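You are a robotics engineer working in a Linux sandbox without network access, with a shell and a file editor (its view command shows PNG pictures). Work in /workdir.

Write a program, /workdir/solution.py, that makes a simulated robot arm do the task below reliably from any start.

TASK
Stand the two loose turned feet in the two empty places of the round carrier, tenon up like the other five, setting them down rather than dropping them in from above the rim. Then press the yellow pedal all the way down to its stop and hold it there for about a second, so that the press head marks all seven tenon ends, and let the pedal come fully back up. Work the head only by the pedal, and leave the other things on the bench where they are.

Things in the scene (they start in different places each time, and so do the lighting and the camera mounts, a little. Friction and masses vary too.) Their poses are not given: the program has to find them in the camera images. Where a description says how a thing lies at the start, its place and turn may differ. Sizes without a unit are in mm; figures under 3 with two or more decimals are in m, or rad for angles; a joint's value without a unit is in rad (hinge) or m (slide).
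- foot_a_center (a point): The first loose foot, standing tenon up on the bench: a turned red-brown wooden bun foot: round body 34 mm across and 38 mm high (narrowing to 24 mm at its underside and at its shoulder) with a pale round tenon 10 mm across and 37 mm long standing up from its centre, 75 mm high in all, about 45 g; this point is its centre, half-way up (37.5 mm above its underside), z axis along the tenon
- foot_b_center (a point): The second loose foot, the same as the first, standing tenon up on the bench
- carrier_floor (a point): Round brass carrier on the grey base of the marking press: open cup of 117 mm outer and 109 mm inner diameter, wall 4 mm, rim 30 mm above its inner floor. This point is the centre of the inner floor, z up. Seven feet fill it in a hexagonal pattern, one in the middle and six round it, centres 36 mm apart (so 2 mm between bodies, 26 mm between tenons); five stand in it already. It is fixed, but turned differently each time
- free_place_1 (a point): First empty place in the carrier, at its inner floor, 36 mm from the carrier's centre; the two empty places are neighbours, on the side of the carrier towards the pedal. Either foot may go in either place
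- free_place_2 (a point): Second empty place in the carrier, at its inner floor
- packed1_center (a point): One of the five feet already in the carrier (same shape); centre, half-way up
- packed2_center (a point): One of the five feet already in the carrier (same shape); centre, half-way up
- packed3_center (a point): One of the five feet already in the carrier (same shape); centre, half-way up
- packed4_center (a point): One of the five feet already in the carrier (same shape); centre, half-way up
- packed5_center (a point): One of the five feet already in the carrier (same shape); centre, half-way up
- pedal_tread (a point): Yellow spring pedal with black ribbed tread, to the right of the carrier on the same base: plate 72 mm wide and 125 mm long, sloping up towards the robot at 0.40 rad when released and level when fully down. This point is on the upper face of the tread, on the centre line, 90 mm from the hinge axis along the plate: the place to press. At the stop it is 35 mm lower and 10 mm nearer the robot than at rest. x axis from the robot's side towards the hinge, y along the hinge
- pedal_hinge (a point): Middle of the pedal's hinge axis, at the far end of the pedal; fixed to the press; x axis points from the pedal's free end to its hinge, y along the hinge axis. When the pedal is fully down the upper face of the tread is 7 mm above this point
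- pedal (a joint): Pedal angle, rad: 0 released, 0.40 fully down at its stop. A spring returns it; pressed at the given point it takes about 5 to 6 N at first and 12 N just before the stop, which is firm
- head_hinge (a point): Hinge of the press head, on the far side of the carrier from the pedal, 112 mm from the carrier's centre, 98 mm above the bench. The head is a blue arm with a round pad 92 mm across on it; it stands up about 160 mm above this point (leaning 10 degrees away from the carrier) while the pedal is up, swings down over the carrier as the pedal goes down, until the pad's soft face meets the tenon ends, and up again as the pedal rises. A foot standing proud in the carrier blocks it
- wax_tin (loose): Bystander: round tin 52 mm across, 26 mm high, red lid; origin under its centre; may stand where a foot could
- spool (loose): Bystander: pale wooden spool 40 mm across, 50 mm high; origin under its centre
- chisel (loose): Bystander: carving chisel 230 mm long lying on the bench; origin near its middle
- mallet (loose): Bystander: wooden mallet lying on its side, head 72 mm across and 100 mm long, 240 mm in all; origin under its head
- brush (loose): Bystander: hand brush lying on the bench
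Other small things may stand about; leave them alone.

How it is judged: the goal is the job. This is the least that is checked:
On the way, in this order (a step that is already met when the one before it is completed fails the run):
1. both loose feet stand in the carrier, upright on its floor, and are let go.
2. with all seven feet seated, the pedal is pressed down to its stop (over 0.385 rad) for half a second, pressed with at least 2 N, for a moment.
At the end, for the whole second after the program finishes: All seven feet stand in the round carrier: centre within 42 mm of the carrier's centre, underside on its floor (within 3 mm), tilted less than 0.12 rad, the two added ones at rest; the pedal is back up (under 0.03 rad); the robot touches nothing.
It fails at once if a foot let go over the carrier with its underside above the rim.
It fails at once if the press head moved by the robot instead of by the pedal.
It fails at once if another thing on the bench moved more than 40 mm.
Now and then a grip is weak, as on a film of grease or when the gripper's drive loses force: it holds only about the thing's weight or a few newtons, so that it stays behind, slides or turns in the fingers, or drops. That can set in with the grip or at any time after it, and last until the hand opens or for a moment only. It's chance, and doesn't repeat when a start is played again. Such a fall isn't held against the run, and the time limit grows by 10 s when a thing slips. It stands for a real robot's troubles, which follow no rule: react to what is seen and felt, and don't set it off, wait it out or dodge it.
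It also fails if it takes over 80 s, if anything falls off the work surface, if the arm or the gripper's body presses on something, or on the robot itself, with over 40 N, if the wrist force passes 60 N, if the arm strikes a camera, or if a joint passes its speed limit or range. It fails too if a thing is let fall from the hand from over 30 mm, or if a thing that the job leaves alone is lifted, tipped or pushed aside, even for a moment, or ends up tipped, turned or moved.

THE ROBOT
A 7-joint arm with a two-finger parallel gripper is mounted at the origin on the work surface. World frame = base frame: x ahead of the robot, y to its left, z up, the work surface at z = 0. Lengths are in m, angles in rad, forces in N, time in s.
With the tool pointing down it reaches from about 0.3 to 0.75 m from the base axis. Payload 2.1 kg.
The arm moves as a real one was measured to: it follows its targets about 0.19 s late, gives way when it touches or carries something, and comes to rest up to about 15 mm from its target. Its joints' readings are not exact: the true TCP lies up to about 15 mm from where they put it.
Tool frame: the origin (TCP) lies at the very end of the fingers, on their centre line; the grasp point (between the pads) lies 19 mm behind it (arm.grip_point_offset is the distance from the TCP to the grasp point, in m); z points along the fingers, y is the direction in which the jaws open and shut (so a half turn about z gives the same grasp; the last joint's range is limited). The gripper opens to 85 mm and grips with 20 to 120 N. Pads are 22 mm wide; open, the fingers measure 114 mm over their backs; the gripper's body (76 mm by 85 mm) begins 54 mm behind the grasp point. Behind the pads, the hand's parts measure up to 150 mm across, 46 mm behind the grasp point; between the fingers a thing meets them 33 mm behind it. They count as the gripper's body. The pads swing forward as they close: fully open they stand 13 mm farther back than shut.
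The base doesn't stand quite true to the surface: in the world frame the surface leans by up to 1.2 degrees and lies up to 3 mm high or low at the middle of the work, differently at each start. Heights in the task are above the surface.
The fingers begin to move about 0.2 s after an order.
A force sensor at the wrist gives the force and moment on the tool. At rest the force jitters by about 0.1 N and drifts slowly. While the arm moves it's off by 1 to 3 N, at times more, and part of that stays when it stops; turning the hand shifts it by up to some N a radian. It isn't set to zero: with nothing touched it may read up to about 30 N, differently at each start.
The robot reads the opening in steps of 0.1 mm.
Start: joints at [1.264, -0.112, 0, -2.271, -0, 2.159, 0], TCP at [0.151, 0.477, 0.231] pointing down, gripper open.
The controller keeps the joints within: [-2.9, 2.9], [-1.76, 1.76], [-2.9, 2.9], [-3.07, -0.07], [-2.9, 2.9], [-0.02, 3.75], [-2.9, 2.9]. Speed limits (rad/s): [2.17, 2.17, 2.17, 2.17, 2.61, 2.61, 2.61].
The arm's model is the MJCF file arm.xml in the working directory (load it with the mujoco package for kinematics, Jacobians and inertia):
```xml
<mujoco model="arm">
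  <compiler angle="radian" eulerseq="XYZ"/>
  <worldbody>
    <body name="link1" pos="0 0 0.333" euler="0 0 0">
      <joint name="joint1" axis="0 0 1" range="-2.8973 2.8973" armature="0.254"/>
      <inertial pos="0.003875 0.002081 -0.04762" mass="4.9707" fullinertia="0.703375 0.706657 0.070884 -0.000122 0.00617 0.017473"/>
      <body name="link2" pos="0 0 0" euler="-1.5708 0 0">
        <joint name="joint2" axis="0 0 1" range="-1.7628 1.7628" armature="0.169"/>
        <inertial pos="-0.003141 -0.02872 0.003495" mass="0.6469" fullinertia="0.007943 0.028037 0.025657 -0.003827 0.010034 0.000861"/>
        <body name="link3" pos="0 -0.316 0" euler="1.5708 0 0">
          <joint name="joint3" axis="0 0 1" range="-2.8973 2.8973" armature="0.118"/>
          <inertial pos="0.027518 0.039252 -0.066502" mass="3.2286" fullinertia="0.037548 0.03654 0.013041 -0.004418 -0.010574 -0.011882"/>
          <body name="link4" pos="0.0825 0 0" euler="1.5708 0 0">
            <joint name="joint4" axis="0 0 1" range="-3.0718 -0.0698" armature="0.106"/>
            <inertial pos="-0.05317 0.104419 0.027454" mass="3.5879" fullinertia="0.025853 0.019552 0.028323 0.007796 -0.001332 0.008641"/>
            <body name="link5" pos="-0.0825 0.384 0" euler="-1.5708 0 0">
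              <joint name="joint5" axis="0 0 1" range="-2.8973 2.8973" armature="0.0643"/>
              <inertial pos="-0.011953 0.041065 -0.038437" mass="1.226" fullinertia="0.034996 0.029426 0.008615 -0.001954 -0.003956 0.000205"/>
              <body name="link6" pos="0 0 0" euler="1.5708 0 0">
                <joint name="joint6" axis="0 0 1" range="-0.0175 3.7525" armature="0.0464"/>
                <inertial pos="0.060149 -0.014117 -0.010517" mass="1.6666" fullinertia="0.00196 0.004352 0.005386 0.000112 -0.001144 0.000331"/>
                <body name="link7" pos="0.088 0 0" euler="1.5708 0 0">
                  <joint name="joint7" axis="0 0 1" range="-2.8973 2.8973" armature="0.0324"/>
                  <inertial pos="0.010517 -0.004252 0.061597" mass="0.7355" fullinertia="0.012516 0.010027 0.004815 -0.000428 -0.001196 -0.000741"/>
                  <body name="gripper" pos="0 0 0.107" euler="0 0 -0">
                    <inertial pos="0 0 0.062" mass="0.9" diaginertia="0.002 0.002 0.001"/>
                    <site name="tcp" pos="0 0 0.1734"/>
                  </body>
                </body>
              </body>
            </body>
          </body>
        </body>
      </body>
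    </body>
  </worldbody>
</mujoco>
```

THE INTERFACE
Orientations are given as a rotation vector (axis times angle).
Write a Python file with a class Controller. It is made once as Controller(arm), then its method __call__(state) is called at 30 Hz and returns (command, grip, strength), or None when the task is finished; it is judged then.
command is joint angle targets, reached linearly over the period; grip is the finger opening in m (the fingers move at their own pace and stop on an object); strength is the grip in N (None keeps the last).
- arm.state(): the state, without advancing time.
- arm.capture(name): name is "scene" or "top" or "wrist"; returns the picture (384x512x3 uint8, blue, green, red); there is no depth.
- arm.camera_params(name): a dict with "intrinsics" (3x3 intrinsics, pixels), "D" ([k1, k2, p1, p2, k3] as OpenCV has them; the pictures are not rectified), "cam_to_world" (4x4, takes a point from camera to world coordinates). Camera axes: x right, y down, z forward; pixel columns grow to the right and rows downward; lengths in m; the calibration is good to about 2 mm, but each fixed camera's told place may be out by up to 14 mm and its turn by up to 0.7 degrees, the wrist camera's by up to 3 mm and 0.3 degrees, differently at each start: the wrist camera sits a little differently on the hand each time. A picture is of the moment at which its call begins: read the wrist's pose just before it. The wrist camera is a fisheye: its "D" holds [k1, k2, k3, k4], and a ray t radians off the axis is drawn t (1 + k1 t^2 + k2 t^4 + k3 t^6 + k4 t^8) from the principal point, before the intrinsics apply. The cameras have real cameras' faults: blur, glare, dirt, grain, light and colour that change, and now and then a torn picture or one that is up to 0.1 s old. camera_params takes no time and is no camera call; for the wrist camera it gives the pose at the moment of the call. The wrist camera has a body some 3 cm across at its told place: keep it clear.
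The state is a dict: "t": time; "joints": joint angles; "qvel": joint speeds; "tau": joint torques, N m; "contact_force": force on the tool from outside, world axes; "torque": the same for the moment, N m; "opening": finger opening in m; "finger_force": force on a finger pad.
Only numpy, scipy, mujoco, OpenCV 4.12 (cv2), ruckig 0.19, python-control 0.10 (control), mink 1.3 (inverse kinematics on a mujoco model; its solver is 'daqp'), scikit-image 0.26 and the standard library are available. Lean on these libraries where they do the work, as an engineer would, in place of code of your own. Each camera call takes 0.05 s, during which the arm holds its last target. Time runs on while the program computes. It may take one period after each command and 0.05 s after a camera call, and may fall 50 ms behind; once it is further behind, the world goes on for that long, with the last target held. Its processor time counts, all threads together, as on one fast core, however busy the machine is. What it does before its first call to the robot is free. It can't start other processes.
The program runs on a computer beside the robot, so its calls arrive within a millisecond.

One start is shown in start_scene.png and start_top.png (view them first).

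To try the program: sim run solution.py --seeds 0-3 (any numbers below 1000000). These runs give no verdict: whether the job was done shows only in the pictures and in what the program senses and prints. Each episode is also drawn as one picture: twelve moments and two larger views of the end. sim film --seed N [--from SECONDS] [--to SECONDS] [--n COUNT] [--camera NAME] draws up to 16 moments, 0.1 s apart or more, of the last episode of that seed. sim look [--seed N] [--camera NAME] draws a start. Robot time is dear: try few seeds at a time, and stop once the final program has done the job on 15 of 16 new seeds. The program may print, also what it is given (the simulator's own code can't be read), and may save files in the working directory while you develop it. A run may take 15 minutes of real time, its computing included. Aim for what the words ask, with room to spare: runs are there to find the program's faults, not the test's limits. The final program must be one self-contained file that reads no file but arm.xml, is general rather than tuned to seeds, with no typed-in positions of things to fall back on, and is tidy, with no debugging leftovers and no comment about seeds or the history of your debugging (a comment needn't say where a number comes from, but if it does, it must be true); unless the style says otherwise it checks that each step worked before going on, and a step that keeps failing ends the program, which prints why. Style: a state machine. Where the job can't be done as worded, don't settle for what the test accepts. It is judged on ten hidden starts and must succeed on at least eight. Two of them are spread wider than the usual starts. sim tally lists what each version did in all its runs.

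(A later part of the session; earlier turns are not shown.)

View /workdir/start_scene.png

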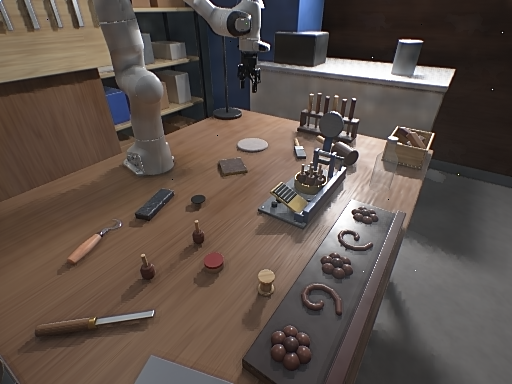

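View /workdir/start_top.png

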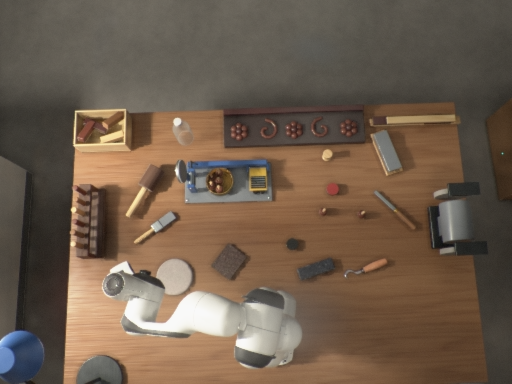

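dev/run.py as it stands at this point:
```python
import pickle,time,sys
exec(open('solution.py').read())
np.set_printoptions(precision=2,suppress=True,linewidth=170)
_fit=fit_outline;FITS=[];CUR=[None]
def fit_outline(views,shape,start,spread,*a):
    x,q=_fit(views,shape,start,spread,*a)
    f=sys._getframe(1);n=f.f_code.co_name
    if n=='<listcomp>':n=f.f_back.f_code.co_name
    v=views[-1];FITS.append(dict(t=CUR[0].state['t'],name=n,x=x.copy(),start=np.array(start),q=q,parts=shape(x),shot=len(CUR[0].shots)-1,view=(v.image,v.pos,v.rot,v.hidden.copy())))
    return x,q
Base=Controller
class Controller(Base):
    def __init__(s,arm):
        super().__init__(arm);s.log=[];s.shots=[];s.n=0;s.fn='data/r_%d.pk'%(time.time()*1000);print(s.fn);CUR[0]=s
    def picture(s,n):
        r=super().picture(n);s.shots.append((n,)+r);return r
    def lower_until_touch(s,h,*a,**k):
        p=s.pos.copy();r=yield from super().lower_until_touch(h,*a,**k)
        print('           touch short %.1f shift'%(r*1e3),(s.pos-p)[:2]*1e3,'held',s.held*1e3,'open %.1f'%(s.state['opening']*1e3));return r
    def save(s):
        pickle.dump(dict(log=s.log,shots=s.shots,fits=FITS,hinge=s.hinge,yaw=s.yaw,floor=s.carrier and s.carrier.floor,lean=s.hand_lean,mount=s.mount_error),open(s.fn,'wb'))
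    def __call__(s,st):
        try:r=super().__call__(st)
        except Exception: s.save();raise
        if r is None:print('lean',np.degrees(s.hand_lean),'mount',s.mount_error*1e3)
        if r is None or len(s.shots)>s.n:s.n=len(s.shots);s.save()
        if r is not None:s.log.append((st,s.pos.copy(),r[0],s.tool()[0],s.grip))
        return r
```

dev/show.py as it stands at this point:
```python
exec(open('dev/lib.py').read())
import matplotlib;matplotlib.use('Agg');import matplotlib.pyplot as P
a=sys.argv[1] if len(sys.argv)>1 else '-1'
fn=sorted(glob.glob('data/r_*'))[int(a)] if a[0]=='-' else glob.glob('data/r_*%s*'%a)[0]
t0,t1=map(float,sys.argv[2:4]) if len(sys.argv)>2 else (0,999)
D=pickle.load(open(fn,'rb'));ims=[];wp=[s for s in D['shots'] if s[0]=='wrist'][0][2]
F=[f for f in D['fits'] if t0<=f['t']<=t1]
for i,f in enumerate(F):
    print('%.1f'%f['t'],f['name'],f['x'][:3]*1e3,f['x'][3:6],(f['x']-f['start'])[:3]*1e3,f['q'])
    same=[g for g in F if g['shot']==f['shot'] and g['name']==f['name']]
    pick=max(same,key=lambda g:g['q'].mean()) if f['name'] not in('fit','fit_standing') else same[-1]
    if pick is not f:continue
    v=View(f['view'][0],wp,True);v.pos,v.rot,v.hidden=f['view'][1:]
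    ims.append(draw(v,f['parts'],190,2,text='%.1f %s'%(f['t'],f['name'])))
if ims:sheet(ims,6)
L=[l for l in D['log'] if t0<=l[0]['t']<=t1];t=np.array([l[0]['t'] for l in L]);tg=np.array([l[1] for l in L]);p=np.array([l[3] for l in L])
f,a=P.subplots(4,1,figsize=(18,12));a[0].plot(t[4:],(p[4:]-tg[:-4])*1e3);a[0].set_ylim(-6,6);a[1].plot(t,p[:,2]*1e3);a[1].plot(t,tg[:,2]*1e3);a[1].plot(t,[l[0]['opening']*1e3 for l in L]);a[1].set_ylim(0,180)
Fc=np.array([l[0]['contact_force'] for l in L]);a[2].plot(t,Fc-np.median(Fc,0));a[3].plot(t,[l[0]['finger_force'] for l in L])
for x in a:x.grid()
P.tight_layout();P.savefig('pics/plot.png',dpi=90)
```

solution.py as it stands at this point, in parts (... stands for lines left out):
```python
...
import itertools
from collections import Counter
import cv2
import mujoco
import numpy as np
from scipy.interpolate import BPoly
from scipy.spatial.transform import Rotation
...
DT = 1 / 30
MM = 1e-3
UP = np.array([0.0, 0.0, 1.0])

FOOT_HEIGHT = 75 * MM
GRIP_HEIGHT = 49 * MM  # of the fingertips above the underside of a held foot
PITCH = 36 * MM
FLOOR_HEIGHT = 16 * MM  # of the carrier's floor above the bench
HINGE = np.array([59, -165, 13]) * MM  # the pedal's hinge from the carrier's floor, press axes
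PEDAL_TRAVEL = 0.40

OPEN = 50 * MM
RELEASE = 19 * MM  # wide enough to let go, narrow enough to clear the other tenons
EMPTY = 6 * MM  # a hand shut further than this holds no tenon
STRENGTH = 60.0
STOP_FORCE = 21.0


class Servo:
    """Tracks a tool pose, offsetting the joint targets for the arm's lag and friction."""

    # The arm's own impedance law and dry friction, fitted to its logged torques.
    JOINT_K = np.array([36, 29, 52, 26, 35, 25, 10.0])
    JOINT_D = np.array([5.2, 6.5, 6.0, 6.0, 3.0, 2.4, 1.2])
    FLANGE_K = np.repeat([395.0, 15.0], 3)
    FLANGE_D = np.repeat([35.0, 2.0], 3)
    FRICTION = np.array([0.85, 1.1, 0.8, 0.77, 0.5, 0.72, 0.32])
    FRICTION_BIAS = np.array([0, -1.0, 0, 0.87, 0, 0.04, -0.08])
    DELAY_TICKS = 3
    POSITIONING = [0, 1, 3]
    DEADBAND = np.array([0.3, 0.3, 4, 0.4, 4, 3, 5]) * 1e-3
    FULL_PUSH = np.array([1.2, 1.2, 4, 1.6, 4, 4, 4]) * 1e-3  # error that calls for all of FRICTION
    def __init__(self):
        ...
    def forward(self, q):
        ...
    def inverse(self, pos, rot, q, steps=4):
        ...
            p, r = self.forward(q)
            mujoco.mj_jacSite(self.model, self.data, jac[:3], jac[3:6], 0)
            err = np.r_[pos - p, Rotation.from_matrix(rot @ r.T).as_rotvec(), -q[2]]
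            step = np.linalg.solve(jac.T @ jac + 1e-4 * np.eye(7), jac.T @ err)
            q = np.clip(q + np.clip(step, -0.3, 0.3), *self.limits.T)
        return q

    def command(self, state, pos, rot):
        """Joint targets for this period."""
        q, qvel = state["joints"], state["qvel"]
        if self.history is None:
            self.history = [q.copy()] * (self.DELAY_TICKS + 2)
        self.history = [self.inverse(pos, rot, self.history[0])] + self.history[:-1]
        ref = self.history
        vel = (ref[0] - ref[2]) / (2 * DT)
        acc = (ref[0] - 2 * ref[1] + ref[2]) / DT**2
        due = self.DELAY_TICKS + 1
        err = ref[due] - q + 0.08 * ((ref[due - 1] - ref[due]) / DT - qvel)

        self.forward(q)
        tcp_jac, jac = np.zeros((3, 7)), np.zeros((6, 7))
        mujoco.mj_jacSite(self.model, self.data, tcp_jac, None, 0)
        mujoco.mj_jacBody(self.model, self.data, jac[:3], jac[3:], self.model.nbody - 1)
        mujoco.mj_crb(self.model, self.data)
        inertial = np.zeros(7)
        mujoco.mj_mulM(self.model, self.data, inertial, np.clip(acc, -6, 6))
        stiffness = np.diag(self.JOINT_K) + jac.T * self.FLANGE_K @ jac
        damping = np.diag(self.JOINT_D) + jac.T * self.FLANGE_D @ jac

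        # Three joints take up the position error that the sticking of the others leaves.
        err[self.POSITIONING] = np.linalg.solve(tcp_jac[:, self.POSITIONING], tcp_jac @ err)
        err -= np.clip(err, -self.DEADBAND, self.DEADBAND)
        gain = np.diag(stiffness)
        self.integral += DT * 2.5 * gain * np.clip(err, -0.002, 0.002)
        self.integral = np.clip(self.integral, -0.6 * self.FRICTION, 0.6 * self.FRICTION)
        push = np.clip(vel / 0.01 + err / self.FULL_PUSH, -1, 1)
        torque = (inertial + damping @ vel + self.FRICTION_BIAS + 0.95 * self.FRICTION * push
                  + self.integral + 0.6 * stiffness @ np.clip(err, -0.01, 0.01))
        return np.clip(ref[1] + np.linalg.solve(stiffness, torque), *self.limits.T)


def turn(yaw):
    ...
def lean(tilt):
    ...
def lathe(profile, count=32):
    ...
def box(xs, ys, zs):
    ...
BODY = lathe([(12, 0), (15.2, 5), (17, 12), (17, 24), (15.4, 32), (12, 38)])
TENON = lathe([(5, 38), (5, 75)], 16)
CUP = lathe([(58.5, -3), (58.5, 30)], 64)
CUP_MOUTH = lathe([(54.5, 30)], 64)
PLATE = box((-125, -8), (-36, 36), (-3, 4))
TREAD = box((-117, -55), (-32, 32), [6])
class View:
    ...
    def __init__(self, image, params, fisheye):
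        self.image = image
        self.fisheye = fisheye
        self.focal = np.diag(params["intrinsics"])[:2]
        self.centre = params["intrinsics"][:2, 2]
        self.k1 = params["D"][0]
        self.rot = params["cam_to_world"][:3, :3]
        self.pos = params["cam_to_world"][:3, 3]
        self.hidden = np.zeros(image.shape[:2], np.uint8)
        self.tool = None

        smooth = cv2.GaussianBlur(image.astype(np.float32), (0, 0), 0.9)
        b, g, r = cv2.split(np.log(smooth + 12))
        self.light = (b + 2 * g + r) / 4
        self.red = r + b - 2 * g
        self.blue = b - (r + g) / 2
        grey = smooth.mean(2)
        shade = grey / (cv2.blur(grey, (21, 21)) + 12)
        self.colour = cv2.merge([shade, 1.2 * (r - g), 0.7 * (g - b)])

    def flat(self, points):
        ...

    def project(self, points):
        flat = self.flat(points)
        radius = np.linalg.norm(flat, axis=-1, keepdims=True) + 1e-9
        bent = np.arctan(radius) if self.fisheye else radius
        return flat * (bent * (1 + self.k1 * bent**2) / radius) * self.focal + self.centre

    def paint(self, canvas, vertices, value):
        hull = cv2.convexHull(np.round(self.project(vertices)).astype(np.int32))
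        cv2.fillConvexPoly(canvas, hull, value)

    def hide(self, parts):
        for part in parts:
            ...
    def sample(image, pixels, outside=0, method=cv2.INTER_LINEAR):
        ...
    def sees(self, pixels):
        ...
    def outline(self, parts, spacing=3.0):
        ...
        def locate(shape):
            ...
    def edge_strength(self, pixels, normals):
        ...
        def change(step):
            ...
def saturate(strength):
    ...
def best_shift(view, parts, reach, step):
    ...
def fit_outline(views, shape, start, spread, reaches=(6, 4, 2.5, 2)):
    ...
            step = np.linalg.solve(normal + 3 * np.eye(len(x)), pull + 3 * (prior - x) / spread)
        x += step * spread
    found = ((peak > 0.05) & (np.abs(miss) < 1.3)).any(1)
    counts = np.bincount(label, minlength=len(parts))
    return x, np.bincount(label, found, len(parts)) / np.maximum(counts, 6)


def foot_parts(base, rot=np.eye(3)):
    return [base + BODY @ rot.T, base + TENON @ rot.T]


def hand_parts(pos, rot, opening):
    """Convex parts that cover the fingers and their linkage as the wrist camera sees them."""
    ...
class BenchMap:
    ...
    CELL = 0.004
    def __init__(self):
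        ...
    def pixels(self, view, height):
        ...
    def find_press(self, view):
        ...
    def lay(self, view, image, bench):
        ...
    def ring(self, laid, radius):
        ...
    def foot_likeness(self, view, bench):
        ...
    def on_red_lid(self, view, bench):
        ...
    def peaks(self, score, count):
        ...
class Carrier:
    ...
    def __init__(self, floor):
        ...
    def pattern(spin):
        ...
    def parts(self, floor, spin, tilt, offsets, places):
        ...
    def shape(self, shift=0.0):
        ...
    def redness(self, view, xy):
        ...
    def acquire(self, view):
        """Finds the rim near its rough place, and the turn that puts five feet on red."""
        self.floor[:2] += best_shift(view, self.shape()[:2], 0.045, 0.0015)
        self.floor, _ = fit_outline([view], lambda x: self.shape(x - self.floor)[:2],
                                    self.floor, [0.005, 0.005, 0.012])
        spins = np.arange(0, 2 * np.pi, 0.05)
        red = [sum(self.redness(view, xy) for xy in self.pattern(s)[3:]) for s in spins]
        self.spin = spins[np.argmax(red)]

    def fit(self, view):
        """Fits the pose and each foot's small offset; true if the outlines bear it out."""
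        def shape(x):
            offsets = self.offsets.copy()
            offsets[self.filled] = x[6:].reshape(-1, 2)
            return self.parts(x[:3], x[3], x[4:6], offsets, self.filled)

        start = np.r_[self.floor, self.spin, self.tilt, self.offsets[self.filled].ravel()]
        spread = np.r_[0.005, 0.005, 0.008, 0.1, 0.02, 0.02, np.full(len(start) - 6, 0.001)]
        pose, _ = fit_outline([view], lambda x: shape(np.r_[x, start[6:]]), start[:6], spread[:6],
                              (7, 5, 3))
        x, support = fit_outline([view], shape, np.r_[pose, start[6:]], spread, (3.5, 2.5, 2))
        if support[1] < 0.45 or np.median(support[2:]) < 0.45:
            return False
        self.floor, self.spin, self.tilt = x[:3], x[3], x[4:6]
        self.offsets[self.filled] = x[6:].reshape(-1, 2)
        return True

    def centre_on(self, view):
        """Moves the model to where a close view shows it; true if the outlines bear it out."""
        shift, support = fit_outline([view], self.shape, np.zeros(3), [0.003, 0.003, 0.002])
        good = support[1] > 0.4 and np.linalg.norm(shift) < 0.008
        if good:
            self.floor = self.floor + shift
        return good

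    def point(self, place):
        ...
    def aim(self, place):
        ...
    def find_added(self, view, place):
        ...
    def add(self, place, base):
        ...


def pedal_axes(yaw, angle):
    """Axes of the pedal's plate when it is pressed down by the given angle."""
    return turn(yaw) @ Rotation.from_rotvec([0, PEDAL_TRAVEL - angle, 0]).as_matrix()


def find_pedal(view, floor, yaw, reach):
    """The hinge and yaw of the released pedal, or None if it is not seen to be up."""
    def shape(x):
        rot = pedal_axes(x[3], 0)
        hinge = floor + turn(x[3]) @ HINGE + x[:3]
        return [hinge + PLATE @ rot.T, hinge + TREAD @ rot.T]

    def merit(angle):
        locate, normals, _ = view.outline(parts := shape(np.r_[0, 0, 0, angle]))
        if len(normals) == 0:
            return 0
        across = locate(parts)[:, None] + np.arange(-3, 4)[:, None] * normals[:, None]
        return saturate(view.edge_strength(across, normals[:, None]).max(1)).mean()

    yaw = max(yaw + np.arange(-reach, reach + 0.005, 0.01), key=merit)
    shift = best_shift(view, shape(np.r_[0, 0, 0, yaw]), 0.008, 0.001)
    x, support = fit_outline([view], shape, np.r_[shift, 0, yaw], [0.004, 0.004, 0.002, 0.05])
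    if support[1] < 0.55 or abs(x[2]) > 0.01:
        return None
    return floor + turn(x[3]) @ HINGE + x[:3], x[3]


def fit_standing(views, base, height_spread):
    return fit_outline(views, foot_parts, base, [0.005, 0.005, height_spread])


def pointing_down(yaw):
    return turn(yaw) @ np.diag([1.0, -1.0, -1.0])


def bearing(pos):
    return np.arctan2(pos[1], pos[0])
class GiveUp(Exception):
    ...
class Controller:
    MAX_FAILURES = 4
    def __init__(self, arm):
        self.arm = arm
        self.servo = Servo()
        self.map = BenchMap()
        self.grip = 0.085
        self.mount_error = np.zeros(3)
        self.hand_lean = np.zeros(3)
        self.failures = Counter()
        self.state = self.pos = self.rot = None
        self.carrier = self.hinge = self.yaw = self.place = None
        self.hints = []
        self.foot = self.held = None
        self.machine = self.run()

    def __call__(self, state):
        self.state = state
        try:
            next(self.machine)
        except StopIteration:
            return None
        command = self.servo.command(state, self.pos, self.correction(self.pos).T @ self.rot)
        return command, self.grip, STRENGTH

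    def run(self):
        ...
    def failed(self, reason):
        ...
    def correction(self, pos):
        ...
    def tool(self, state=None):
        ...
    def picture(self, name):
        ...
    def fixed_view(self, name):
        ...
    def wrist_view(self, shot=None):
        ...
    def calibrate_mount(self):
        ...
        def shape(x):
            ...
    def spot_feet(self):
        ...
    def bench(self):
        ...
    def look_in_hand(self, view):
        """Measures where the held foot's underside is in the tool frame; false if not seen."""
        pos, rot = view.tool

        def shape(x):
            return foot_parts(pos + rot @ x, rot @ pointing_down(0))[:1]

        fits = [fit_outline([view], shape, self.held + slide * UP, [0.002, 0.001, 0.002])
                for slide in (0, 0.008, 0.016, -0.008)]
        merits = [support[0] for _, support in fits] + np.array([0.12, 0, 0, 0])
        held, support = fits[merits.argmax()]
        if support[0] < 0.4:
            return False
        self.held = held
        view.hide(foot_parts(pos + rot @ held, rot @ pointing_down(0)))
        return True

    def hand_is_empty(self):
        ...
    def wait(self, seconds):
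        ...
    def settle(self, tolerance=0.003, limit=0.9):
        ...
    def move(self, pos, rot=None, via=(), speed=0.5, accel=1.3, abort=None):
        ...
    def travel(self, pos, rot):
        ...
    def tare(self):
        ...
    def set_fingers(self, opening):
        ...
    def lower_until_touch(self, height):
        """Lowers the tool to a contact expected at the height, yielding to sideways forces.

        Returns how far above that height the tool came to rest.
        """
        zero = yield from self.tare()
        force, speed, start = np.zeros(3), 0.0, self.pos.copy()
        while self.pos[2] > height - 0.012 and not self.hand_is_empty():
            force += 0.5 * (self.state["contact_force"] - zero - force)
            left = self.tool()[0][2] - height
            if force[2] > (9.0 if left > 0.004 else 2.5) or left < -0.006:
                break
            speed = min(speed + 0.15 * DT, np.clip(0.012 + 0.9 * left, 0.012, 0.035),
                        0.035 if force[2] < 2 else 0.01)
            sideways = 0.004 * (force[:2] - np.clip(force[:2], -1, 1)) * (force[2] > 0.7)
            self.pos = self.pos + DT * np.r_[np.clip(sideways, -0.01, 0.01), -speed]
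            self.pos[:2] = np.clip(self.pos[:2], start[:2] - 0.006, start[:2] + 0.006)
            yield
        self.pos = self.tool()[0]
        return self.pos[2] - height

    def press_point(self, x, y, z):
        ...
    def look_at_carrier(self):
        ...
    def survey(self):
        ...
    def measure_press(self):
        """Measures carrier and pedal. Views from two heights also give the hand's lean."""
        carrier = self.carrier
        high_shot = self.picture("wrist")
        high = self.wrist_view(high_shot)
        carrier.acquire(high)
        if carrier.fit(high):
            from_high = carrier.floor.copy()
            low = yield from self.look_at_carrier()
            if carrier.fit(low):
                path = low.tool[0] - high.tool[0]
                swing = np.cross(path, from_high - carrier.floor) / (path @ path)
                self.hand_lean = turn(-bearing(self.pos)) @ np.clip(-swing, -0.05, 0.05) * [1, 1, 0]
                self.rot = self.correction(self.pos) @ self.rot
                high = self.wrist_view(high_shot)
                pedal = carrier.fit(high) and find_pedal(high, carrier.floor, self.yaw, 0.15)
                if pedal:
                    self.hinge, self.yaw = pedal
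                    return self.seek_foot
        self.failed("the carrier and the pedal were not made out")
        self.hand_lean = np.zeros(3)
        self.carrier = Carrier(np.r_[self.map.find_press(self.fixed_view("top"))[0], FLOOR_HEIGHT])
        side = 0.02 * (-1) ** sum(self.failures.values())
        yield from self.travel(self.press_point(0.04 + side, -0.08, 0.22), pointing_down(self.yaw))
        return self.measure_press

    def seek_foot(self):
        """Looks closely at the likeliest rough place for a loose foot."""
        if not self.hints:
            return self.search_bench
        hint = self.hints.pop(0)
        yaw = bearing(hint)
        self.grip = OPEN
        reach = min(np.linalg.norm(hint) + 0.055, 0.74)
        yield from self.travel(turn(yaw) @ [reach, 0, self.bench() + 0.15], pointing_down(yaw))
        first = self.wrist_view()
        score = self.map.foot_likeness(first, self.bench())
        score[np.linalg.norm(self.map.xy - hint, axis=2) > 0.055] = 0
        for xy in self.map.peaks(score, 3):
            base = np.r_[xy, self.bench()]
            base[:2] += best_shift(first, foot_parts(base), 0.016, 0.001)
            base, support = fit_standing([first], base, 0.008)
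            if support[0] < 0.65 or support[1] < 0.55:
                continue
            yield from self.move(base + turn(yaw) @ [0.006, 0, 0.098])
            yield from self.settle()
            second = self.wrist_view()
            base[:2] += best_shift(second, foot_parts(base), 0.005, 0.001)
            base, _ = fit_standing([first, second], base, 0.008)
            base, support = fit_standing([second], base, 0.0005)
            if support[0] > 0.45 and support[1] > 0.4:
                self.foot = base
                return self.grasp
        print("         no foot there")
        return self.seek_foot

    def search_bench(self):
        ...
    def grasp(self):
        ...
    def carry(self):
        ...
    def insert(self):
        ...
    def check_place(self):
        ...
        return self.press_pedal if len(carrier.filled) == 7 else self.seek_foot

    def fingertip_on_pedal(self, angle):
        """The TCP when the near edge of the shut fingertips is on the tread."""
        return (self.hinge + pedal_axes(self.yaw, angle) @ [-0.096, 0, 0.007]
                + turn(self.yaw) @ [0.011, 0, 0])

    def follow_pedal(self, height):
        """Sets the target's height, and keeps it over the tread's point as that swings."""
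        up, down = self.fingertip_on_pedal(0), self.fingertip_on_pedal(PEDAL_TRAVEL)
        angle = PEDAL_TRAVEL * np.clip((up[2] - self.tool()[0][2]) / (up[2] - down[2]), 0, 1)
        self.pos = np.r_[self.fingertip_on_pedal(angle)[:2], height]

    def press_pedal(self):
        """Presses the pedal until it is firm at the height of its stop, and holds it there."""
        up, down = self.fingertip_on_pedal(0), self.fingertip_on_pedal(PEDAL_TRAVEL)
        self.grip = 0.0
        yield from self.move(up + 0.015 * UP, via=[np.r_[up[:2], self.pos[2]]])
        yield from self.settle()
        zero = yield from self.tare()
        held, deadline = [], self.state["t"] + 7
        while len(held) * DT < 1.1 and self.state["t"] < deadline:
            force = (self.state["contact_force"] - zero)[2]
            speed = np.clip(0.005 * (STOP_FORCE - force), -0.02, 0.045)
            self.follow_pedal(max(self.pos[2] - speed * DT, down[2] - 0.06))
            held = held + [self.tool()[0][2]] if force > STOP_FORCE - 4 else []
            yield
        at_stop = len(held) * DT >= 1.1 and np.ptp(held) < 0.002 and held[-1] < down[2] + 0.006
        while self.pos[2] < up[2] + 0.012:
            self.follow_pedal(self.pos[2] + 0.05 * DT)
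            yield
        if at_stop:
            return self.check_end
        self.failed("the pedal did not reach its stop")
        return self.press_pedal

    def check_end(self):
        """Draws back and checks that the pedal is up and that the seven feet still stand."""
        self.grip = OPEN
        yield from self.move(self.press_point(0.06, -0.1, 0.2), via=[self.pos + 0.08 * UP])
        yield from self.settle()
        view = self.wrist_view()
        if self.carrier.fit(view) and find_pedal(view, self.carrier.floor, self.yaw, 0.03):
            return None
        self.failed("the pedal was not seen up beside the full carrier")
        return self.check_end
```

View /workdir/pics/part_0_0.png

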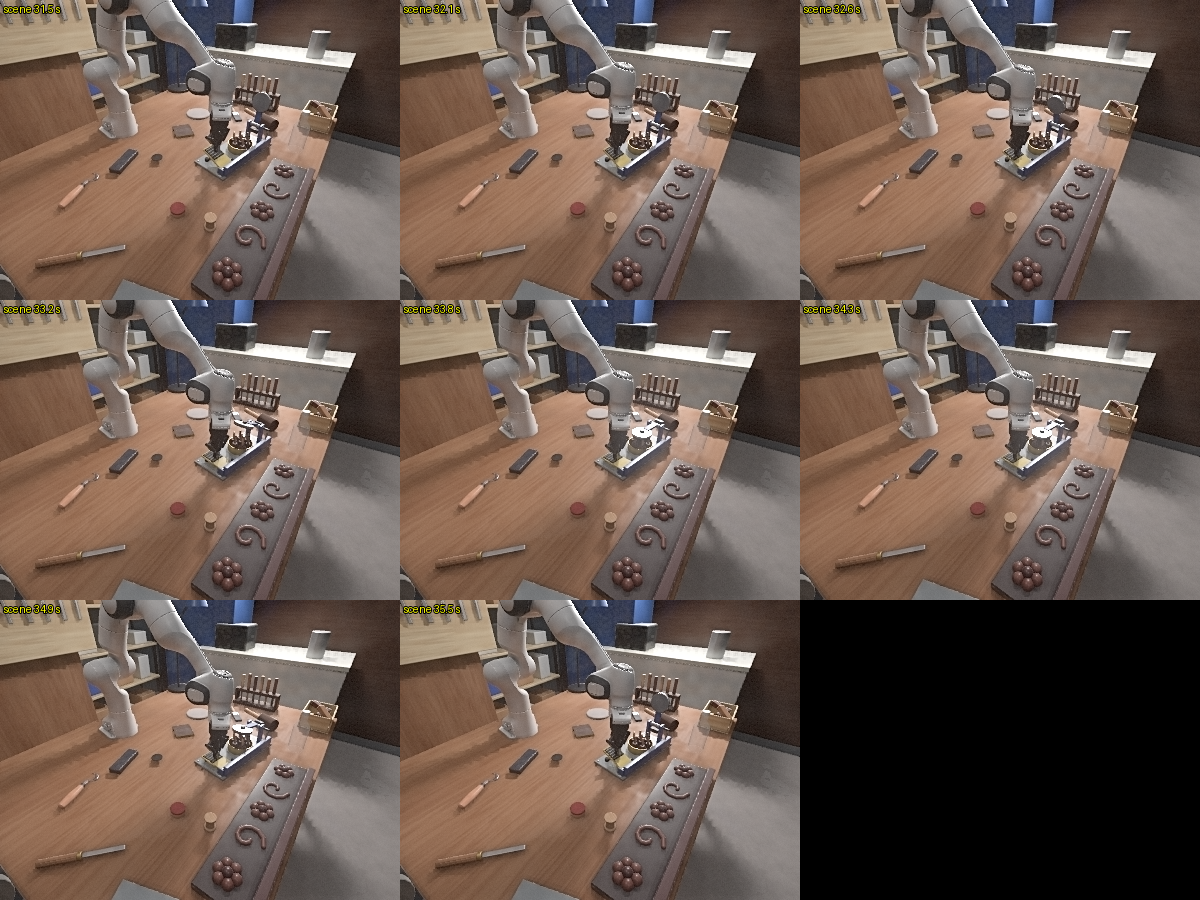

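```bash
cd /workdir; python - <<'E'
exec(open('dev/ed.py').read());e=Ed()
e.rep("cv2.merge([shade, 1.2","cv2.merge([0.65 * shade, 1.2")
e.rep("FLOOR_HEIGHT = 16","FLOOR_HEIGHT = 18")
e.rep("    def paint(self",'''    def raised(self, point, rise):
        """The point on the same line of sight that is higher by rise."""
        ray = point - self.pos
        return point + ray * rise / ray[2]

    def paint(self''')
e.rep("def foot_parts(",'''def fit_best(views, shape, starts, spread, reaches=(6, 4, 2.5, 2)):
    """The best supported of the fits from several starts."""
    fits = [fit_outline(views, shape, start, spread, reaches) for start in starts]
    return max(fits, key=lambda fit: fit[1].mean())


def foot_parts(''')
e.span("        self.floor, _ = fit_outline([view], lambda x: self.shape(x","        spins =","")
e.span("        pose, _ = fit_outline","        x, support = fit_outline([view], shape, np.r_[pose",'''
        # The feet come first, as the rim's two close edges are easily taken for each other.
        starts = [np.r_[view.raised(self.floor + 0.04 * UP, rise) - 0.04 * UP, start[3:6]]
                  for rise in (0, -0.01, 0.01)]
        pose, _ = fit_best([view], lambda x: shape(np.r_[x, start[6:]])[2:], starts, spread[:6],
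                           (7, 5, 3, 2))
''')
e.rep("np.r_[pose, start[6:]], spread, (3.5, 2.5, 2))","np.r_[pose, start[6:]], spread, (3, 2, 2))")
e.rep('''        shift, support = fit_outline([view], self.shape, np.zeros(3), [0.003, 0.003, 0.002])
''','''        spread = [0.003, 0.003, 0.001]
        shift, _ = fit_outline([view], lambda x: self.shape(x)[2:], np.zeros(3), spread, (6, 4, 3))
        shift, support = fit_outline([view], self.shape, shift, spread, (2.5, 2))
''')
e.rep("good = support[1] > 0.4 and","good = np.median(support) > 0.45 and")
e.span("def find_pedal","    def merit",'''def find_pedal(view, carrier, yaw, reach):
    """The hinge from the carrier's floor and the yaw of the pedal; None if it is not seen up."""
    def hinge(x):
        return lean(carrier.tilt) @ turn(x[3]) @ HINGE + x[:3]

    def shape(x):
        return [carrier.floor + hinge(x) + part @ pedal_axes(x[3], 0).T for part in (PLATE, TREAD)]

''')
e.span("    shift = best_shift(view, shape(np.r_[0, 0, 0, yaw])","def pointing_down",'''    starts = [np.r_[0, 0, 0, yaw + change] for change in (0, -0.05, 0.05)]
    x, support = fit_best([view], shape, starts, [0.002, 0.002, 0.002, 0.05], (4, 3, 2, 2))
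    return (hinge(x), x[3]) if support[1] > 0.55 else None


def fit_standing(views, base):
    """Fits an upright foot whose height is known only roughly."""
    waist = 0.03 * UP
    starts = [views[-1].raised(base + waist, rise) - waist for rise in (0, -0.008, 0.008)]
    return fit_best(views, foot_parts, starts, [0.005, 0.005, 0.008])


''')
e.rep("find_pedal(high, carrier.floor, self.yaw","find_pedal(high, carrier, self.yaw");e.rep("find_pedal(view, self.carrier.floor,","find_pedal(view, self.carrier,")
e.rep("fit_standing([first], base, 0.008)","fit_standing([first], base)");e.rep("fit_standing([first, second], base, 0.008)","fit_standing([first, second], base)")
e.rep("fit_standing([second], base, 0.0005)","fit_outline([second], foot_parts, base, [0.003, 0.003, 0.0005])")
e.rep("return (self.hinge + pedal_axes(self.yaw, angle) @ [-0.096, 0, 0.007]\n                + turn","return (self.carrier.floor + self.hinge + pedal_axes(self.yaw, angle) @ [-0.098, 0, 0.007]\n                + turn")
# load
e.rep('''    def command(self, state, pos, rot):
        """Joint targets for this period."""''','''    def command(self, state, pos, rot, load):
        """Joint targets for this period; load is the downward force the tool is to exert."""''')
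e.rep("+ self.integral + 0.6 * stiffness @ np.clip(err, -0.01, 0.01))","+ self.integral + 0.6 * stiffness @ np.clip(err, -0.01, 0.01) - load * tcp_jac[2])")
e.rep('''        command = self.servo.command(state, self.pos, self.correction(self.pos).T @ self.rot)
        return command, self.grip, STRENGTH''','''        rot = self.correction(self.pos).T @ self.rot
        return self.servo.command(state, self.pos, rot, self.load), self.grip, STRENGTH''')
e.rep("        self.grip = 0.085\n","        self.grip = 0.085\n        self.load = 0.0\n")
e.rep("STOP_FORCE = 21.0","PEDAL_FORCE = 12.0  # just before the stop\nSTOP_FORCE = 23.0")
e.span("    def follow_pedal","    def press_pedal",'''    def follow_pedal(self, speed, force):
        """Moves the target down the tread's arc, and lets the arm bear the spring's force."""
        up, down = self.fingertip_on_pedal(0), self.fingertip_on_pedal(PEDAL_TRAVEL)
        height = max(self.pos[2] - speed * DT, down[2] - 0.04)
        angle = PEDAL_TRAVEL * np.clip((up[2] - height) / (up[2] - down[2]), 0, 1)
        self.pos = np.r_[self.fingertip_on_pedal(angle)[:2], height]
        self.load += 0.2 * (np.clip(0.85 * force - 1, 0, PEDAL_FORCE) - self.load)

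''')
e.span("        held, deadline = []","        if at_stop:",'''        held, deadline = [], self.state["t"] + 7
        while len(held) * DT < 1.2 and self.state["t"] < deadline:
            force = (self.state["contact_force"] - zero)[2]
            self.follow_pedal(np.clip(0.003 * (STOP_FORCE - force), -0.02, 0.025), force)
            height = self.tool()[0][2]
            firm = force > STOP_FORCE - 4 and np.ptp(held + [height]) < 0.0012
            held = held + [height] if firm else []
            yield
        at_stop = len(held) * DT >= 1.2 and held[-1] < down[2] + 0.006
        while self.pos[2] < up[2] + 0.012:
            self.follow_pedal(-0.04, (self.state["contact_force"] - zero)[2])
            yield
        self.load = 0.0
''')
e.rep("up + 0.015 * UP","up + 0.012 * UP")
e.rep("(9.0 if left > 0.004 else 2.5) or left < -0.006","(9.0 if left > 0.004 else 5.0) or left < -0.008")
e.rep("height - 0.012 and","height - 0.015 and")
e.rep('''        self.pos = self.tool()[0]
        return self.pos[2] - height''','''        reached = self.tool()[0]
        yield from self.move(np.r_[reached[:2], max(self.pos[2], reached[2] - 0.001)], accel=0.1)
        return reached[2] - height''')
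e.span("        def shape(x):\n            return foot_parts(pos + rot @ x","        if support[0] < 0.4:",'''        def shape(x):
            return foot_parts(pos + rot @ x, rot @ pointing_down(0))

        fits = [fit_outline([view], lambda x: shape(x)[:1], self.held + slide * UP,
                            [0.001, 0.001, 0.004]) for slide in (0, 0.01, 0.02, -0.008)]
        held, support = max(fits, key=lambda fit: fit[1][0] - 30 * abs(fit[0] - self.held)[0])
''')
e.rep("view.hide(foot_parts(pos + rot @ held, rot @ pointing_down(0)))","view.hide(shape(held))")
e.save()
e=Ed('dev/run.py');e.rep("    if n=='<listcomp>':n=f.f_back.f_code.co_name","    if n=='fit_best':n=f.f_back.f_code.co_name")
e.rep("print('lean',","print('pedal stop err %.1f'%((min(l[3][2] for l in s.log[-200:])-s.fingertip_on_pedal(.4)[2])*1e3) if s.hinge is not None else '','floor',s.carrier.floor*1e3,'lean',");e.save()
e=Ed('dev/show.py');e.rep("    print('%.1f'","    if len(sys.argv)>4:print('%.1f'");e.rep("not in('fit','fit_standing')","not in('fit','centre_on')");e.rep("    v=View(f","    if len(sys.argv)<5:print('%.1f'%f['t'],f['name'],f['x'][:3]*1e3,f['x'][3:6],f['q'])\n    v=View(f");e.save()
E
sim run dev/run.py --seeds 0-3; python dev/show.py -4
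```

View /workdir/pics/plot.png

```text
seed 0: ran (31.18 s, 0.83 s of it while the program computed)
  peaks (forces smoothed over 0.04 s; joint_speed as a share of its limit): {'wrist_N': 5.45, 'joint_speed': 0.56}
  printed:
    data/r_1799223406453.pk
      0.0 s  survey
      3.1 s  measure_press
      4.4 s  seek_foot
      7.7 s  grasp
     10.5 s  carry
     13.7 s  insert
               touch short -1.0 shift [1.47 0.96] held [-0.44 -0.07 47.64] open 8.0
     18.3 s  check_place
     19.0 s  seek_foot
     22.1 s  grasp
             the foot did not come up with the hand
     25.4 s  seek_foot
             no foot there
     26.1 s  seek_foot
             no foot there
     27.6 s  seek_foot
             no foot there
     28.6 s  seek_foot
             no foot there
     29.7 s  seek_foot
     29.7 s  search_bench
    Giving up: no foot.
    pedal stop err 7.0 floor [612.25 191.17  29.07] lean [1.57 0.86 0.  ] mount [ 3.02 -2.38 -1.89]
seed 1: ran (43.04 s, 0.72 s of it while the program computed)
  peaks (forces smoothed over 0.04 s; joint_speed as a share of its limit): {'wrist_N': 24.26, 'joint_speed': 0.59}
  printed:
    data/r_1799223406012.pk
      0.0 s  survey
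      2.8 s  measure_press
      3.9 s  seek_foot
      7.2 s  grasp
     10.0 s  carry
     12.8 s  insert
               touch short -1.2 shift [1.05 0.67] held [ 0.48 -0.38 54.99] open 7.6
     17.4 s  check_place
     18.0 s  seek_foot
     22.0 s  grasp
     24.7 s  carry
     28.6 s  insert
               touch short 0.4 shift [1.34 0.88] held [ 0.68  0.04 49.7 ] open 7.9
     33.1 s  check_place
     33.9 s  press_pedal
     40.2 s  check_end
    Done: seven feet in the carrier, pedal pressed and back up.
    pedal stop err 2.9 floor [621.99 253.77  20.68] lean [0.92 1.52 0.  ] mount [ 2.63  0.55 -1.43]
seed 2: ran (46.63 s, 0.88 s of it while the program computed)
  peaks (forces smoothed over 0.04 s; joint_speed as a share of its limit): {'wrist_N': 23.48, 'joint_speed': 0.6}
  printed:
    data/r_1799223406264.pk
      0.0 s  survey
      3.2 s  measure_press
      4.3 s  seek_foot
      7.6 s  grasp
     10.5 s  carry
     13.6 s  insert
               touch short -5.3 shift [1.47 0.76] held [ 1.59 -0.15 54.77] open 7.9
     18.5 s  check_place
     19.1 s  seek_foot
     21.7 s  grasp
             the foot did not come up with the hand
     25.0 s  seek_foot
     26.7 s  grasp
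     29.4 s  carry
     31.8 s  insert
               touch short 4.2 shift [3.17 0.92] held [-1.48 -0.59 43.5 ] open 8.0
     36.9 s  check_place
     37.6 s  press_pedal
     43.9 s  check_end
    Done: seven feet in the carrier, pedal pressed and back up.
    pedal stop err 3.5 floor [625.22 131.83  25.45] lean [1.32 1.03 0.  ] mount [ 3.64 -1.86 -0.39]
seed 3: ran (29.26 s, 0.54 s of it while the program computed)
  peaks (forces smoothed over 0.04 s; joint_speed as a share of its limit): {'wrist_N': 19.45, 'joint_speed': 0.6}
  printed:
    data/r_1799223406450.pk
      0.0 s  survey
      2.9 s  measure_press
      4.2 s  seek_foot
             no foot there
      6.1 s  seek_foot
      8.6 s  grasp
     11.4 s  carry
     14.7 s  insert
               touch short -6.3 shift [1.12 0.95] held [-1.19  0.25 47.68] open 8.3
     19.8 s  check_place
     20.4 s  seek_foot
             no foot there
     21.7 s  seek_foot
             no foot there
     26.2 s  seek_foot
             no foot there
     27.8 s  seek_foot
     27.8 s  search_bench
    Giving up: no foot.
    pedal stop err 109.1 floor [599.59 241.96  24.19] lean [1.44 0.65 0.  ] mount [ 1.09 -1.46 -2.26]
seed 0 drawn, picture: /workdir/pics/film_24_0.png
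seed 1 drawn, picture: /workdir/pics/film_24_1.png
seed 2 drawn, picture: /workdir/pics/film_24_2.png
seed 3 drawn, picture: /workdir/pics/film_24_3.png
4 run
0.0 calibrate_mount [ 2.63  0.55 -1.43] [] [1. 1.]
2.8 fit [629.58 253.54  19.87] [ 4.29 -0.02  0.  ] [1.   1.   0.84 0.92 0.81 0.81 0.83 0.94 0.94 0.94 0.94 0.79]
3.9 fit [622.83 255.06  20.5 ] [ 4.29  0.01 -0.  ] [1.   1.   0.85 0.88 0.84 0.89 0.89 1.   0.88 0.94 0.94 0.79]
3.9 find_pedal [ 1.5  -1.31 -0.73] [0.19] [0.72 0.96]
6.3 fit_standing [ 417.73 -187.4     8.26] [] [0.85 1.  ]
7.2 fit_standing [ 417.55 -187.4     7.52] [] [0.82 0.95]
7.2 seek_foot [ 417.36 -187.28    7.52] [] [0.9  0.91]
10.0 look_in_hand [-0.55 -0.54 48.49] [] [1.]
12.9 look_in_hand [ 0.48 -0.38 54.99] [] [0.81]
12.9 centre_on [-0.5   1.2   0.86] [] [0.95 0.92 0.78 0.83 0.68 0.86 0.78 0.94 0.76 0.76 1.   0.85]
18.0 fit [622.34 255.64  21.46] [4.29 0.01 0.  ] [1.   0.92 0.89 0.85 0.93 0.98 0.9  0.96 1.   0.96 1.   1.  ]
18.0 find_added [644.51 227.78  23.62] [ 0.02 -0.01] [0.95 0.89]
21.2 fit_standing [ 526.16 -486.51    8.02] [] [0.9 1. ]
22.0 fit_standing [ 525.85 -486.09    8.4 ] [] [0.93 0.93]
22.0 seek_foot [ 525.74 -485.97    8.43] [] [0.96 0.91]
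24.7 look_in_hand [ 0.56 -0.12 48.22] [] [1.]
28.7 look_in_hand [ 0.68  0.04 49.7 ] [] [0.97]
28.7 centre_on [-0.17  1.56 -0.09] [] [0.79 0.87 0.83 0.   0.67 0.9  0.67 0.   0.96 0.   0.88 0.89 0.94 0.  ]
33.9 fit [622.33 255.65  21.64] [4.29 0.02 0.  ] [1.   0.86 0.91 0.91 0.93 0.93 0.9  0.73 1.   1.   0.96 0.96 1.   0.85]
33.9 find_added [610.42 224.31  31.67] [ 0.01 -0.  ] [0.9 1. ]
41.5 fit [621.99 253.77  20.68] [ 4.29  0.   -0.  ] [0.85 0.95 1.   0.83 0.74 0.77 0.81 0.74 0.7  0.9  1.   0.96 0.96 1.   1.   1.  ]
41.5 find_pedal [-3.95 -2.18  0.42] [0.18] [0.75 0.94]
```

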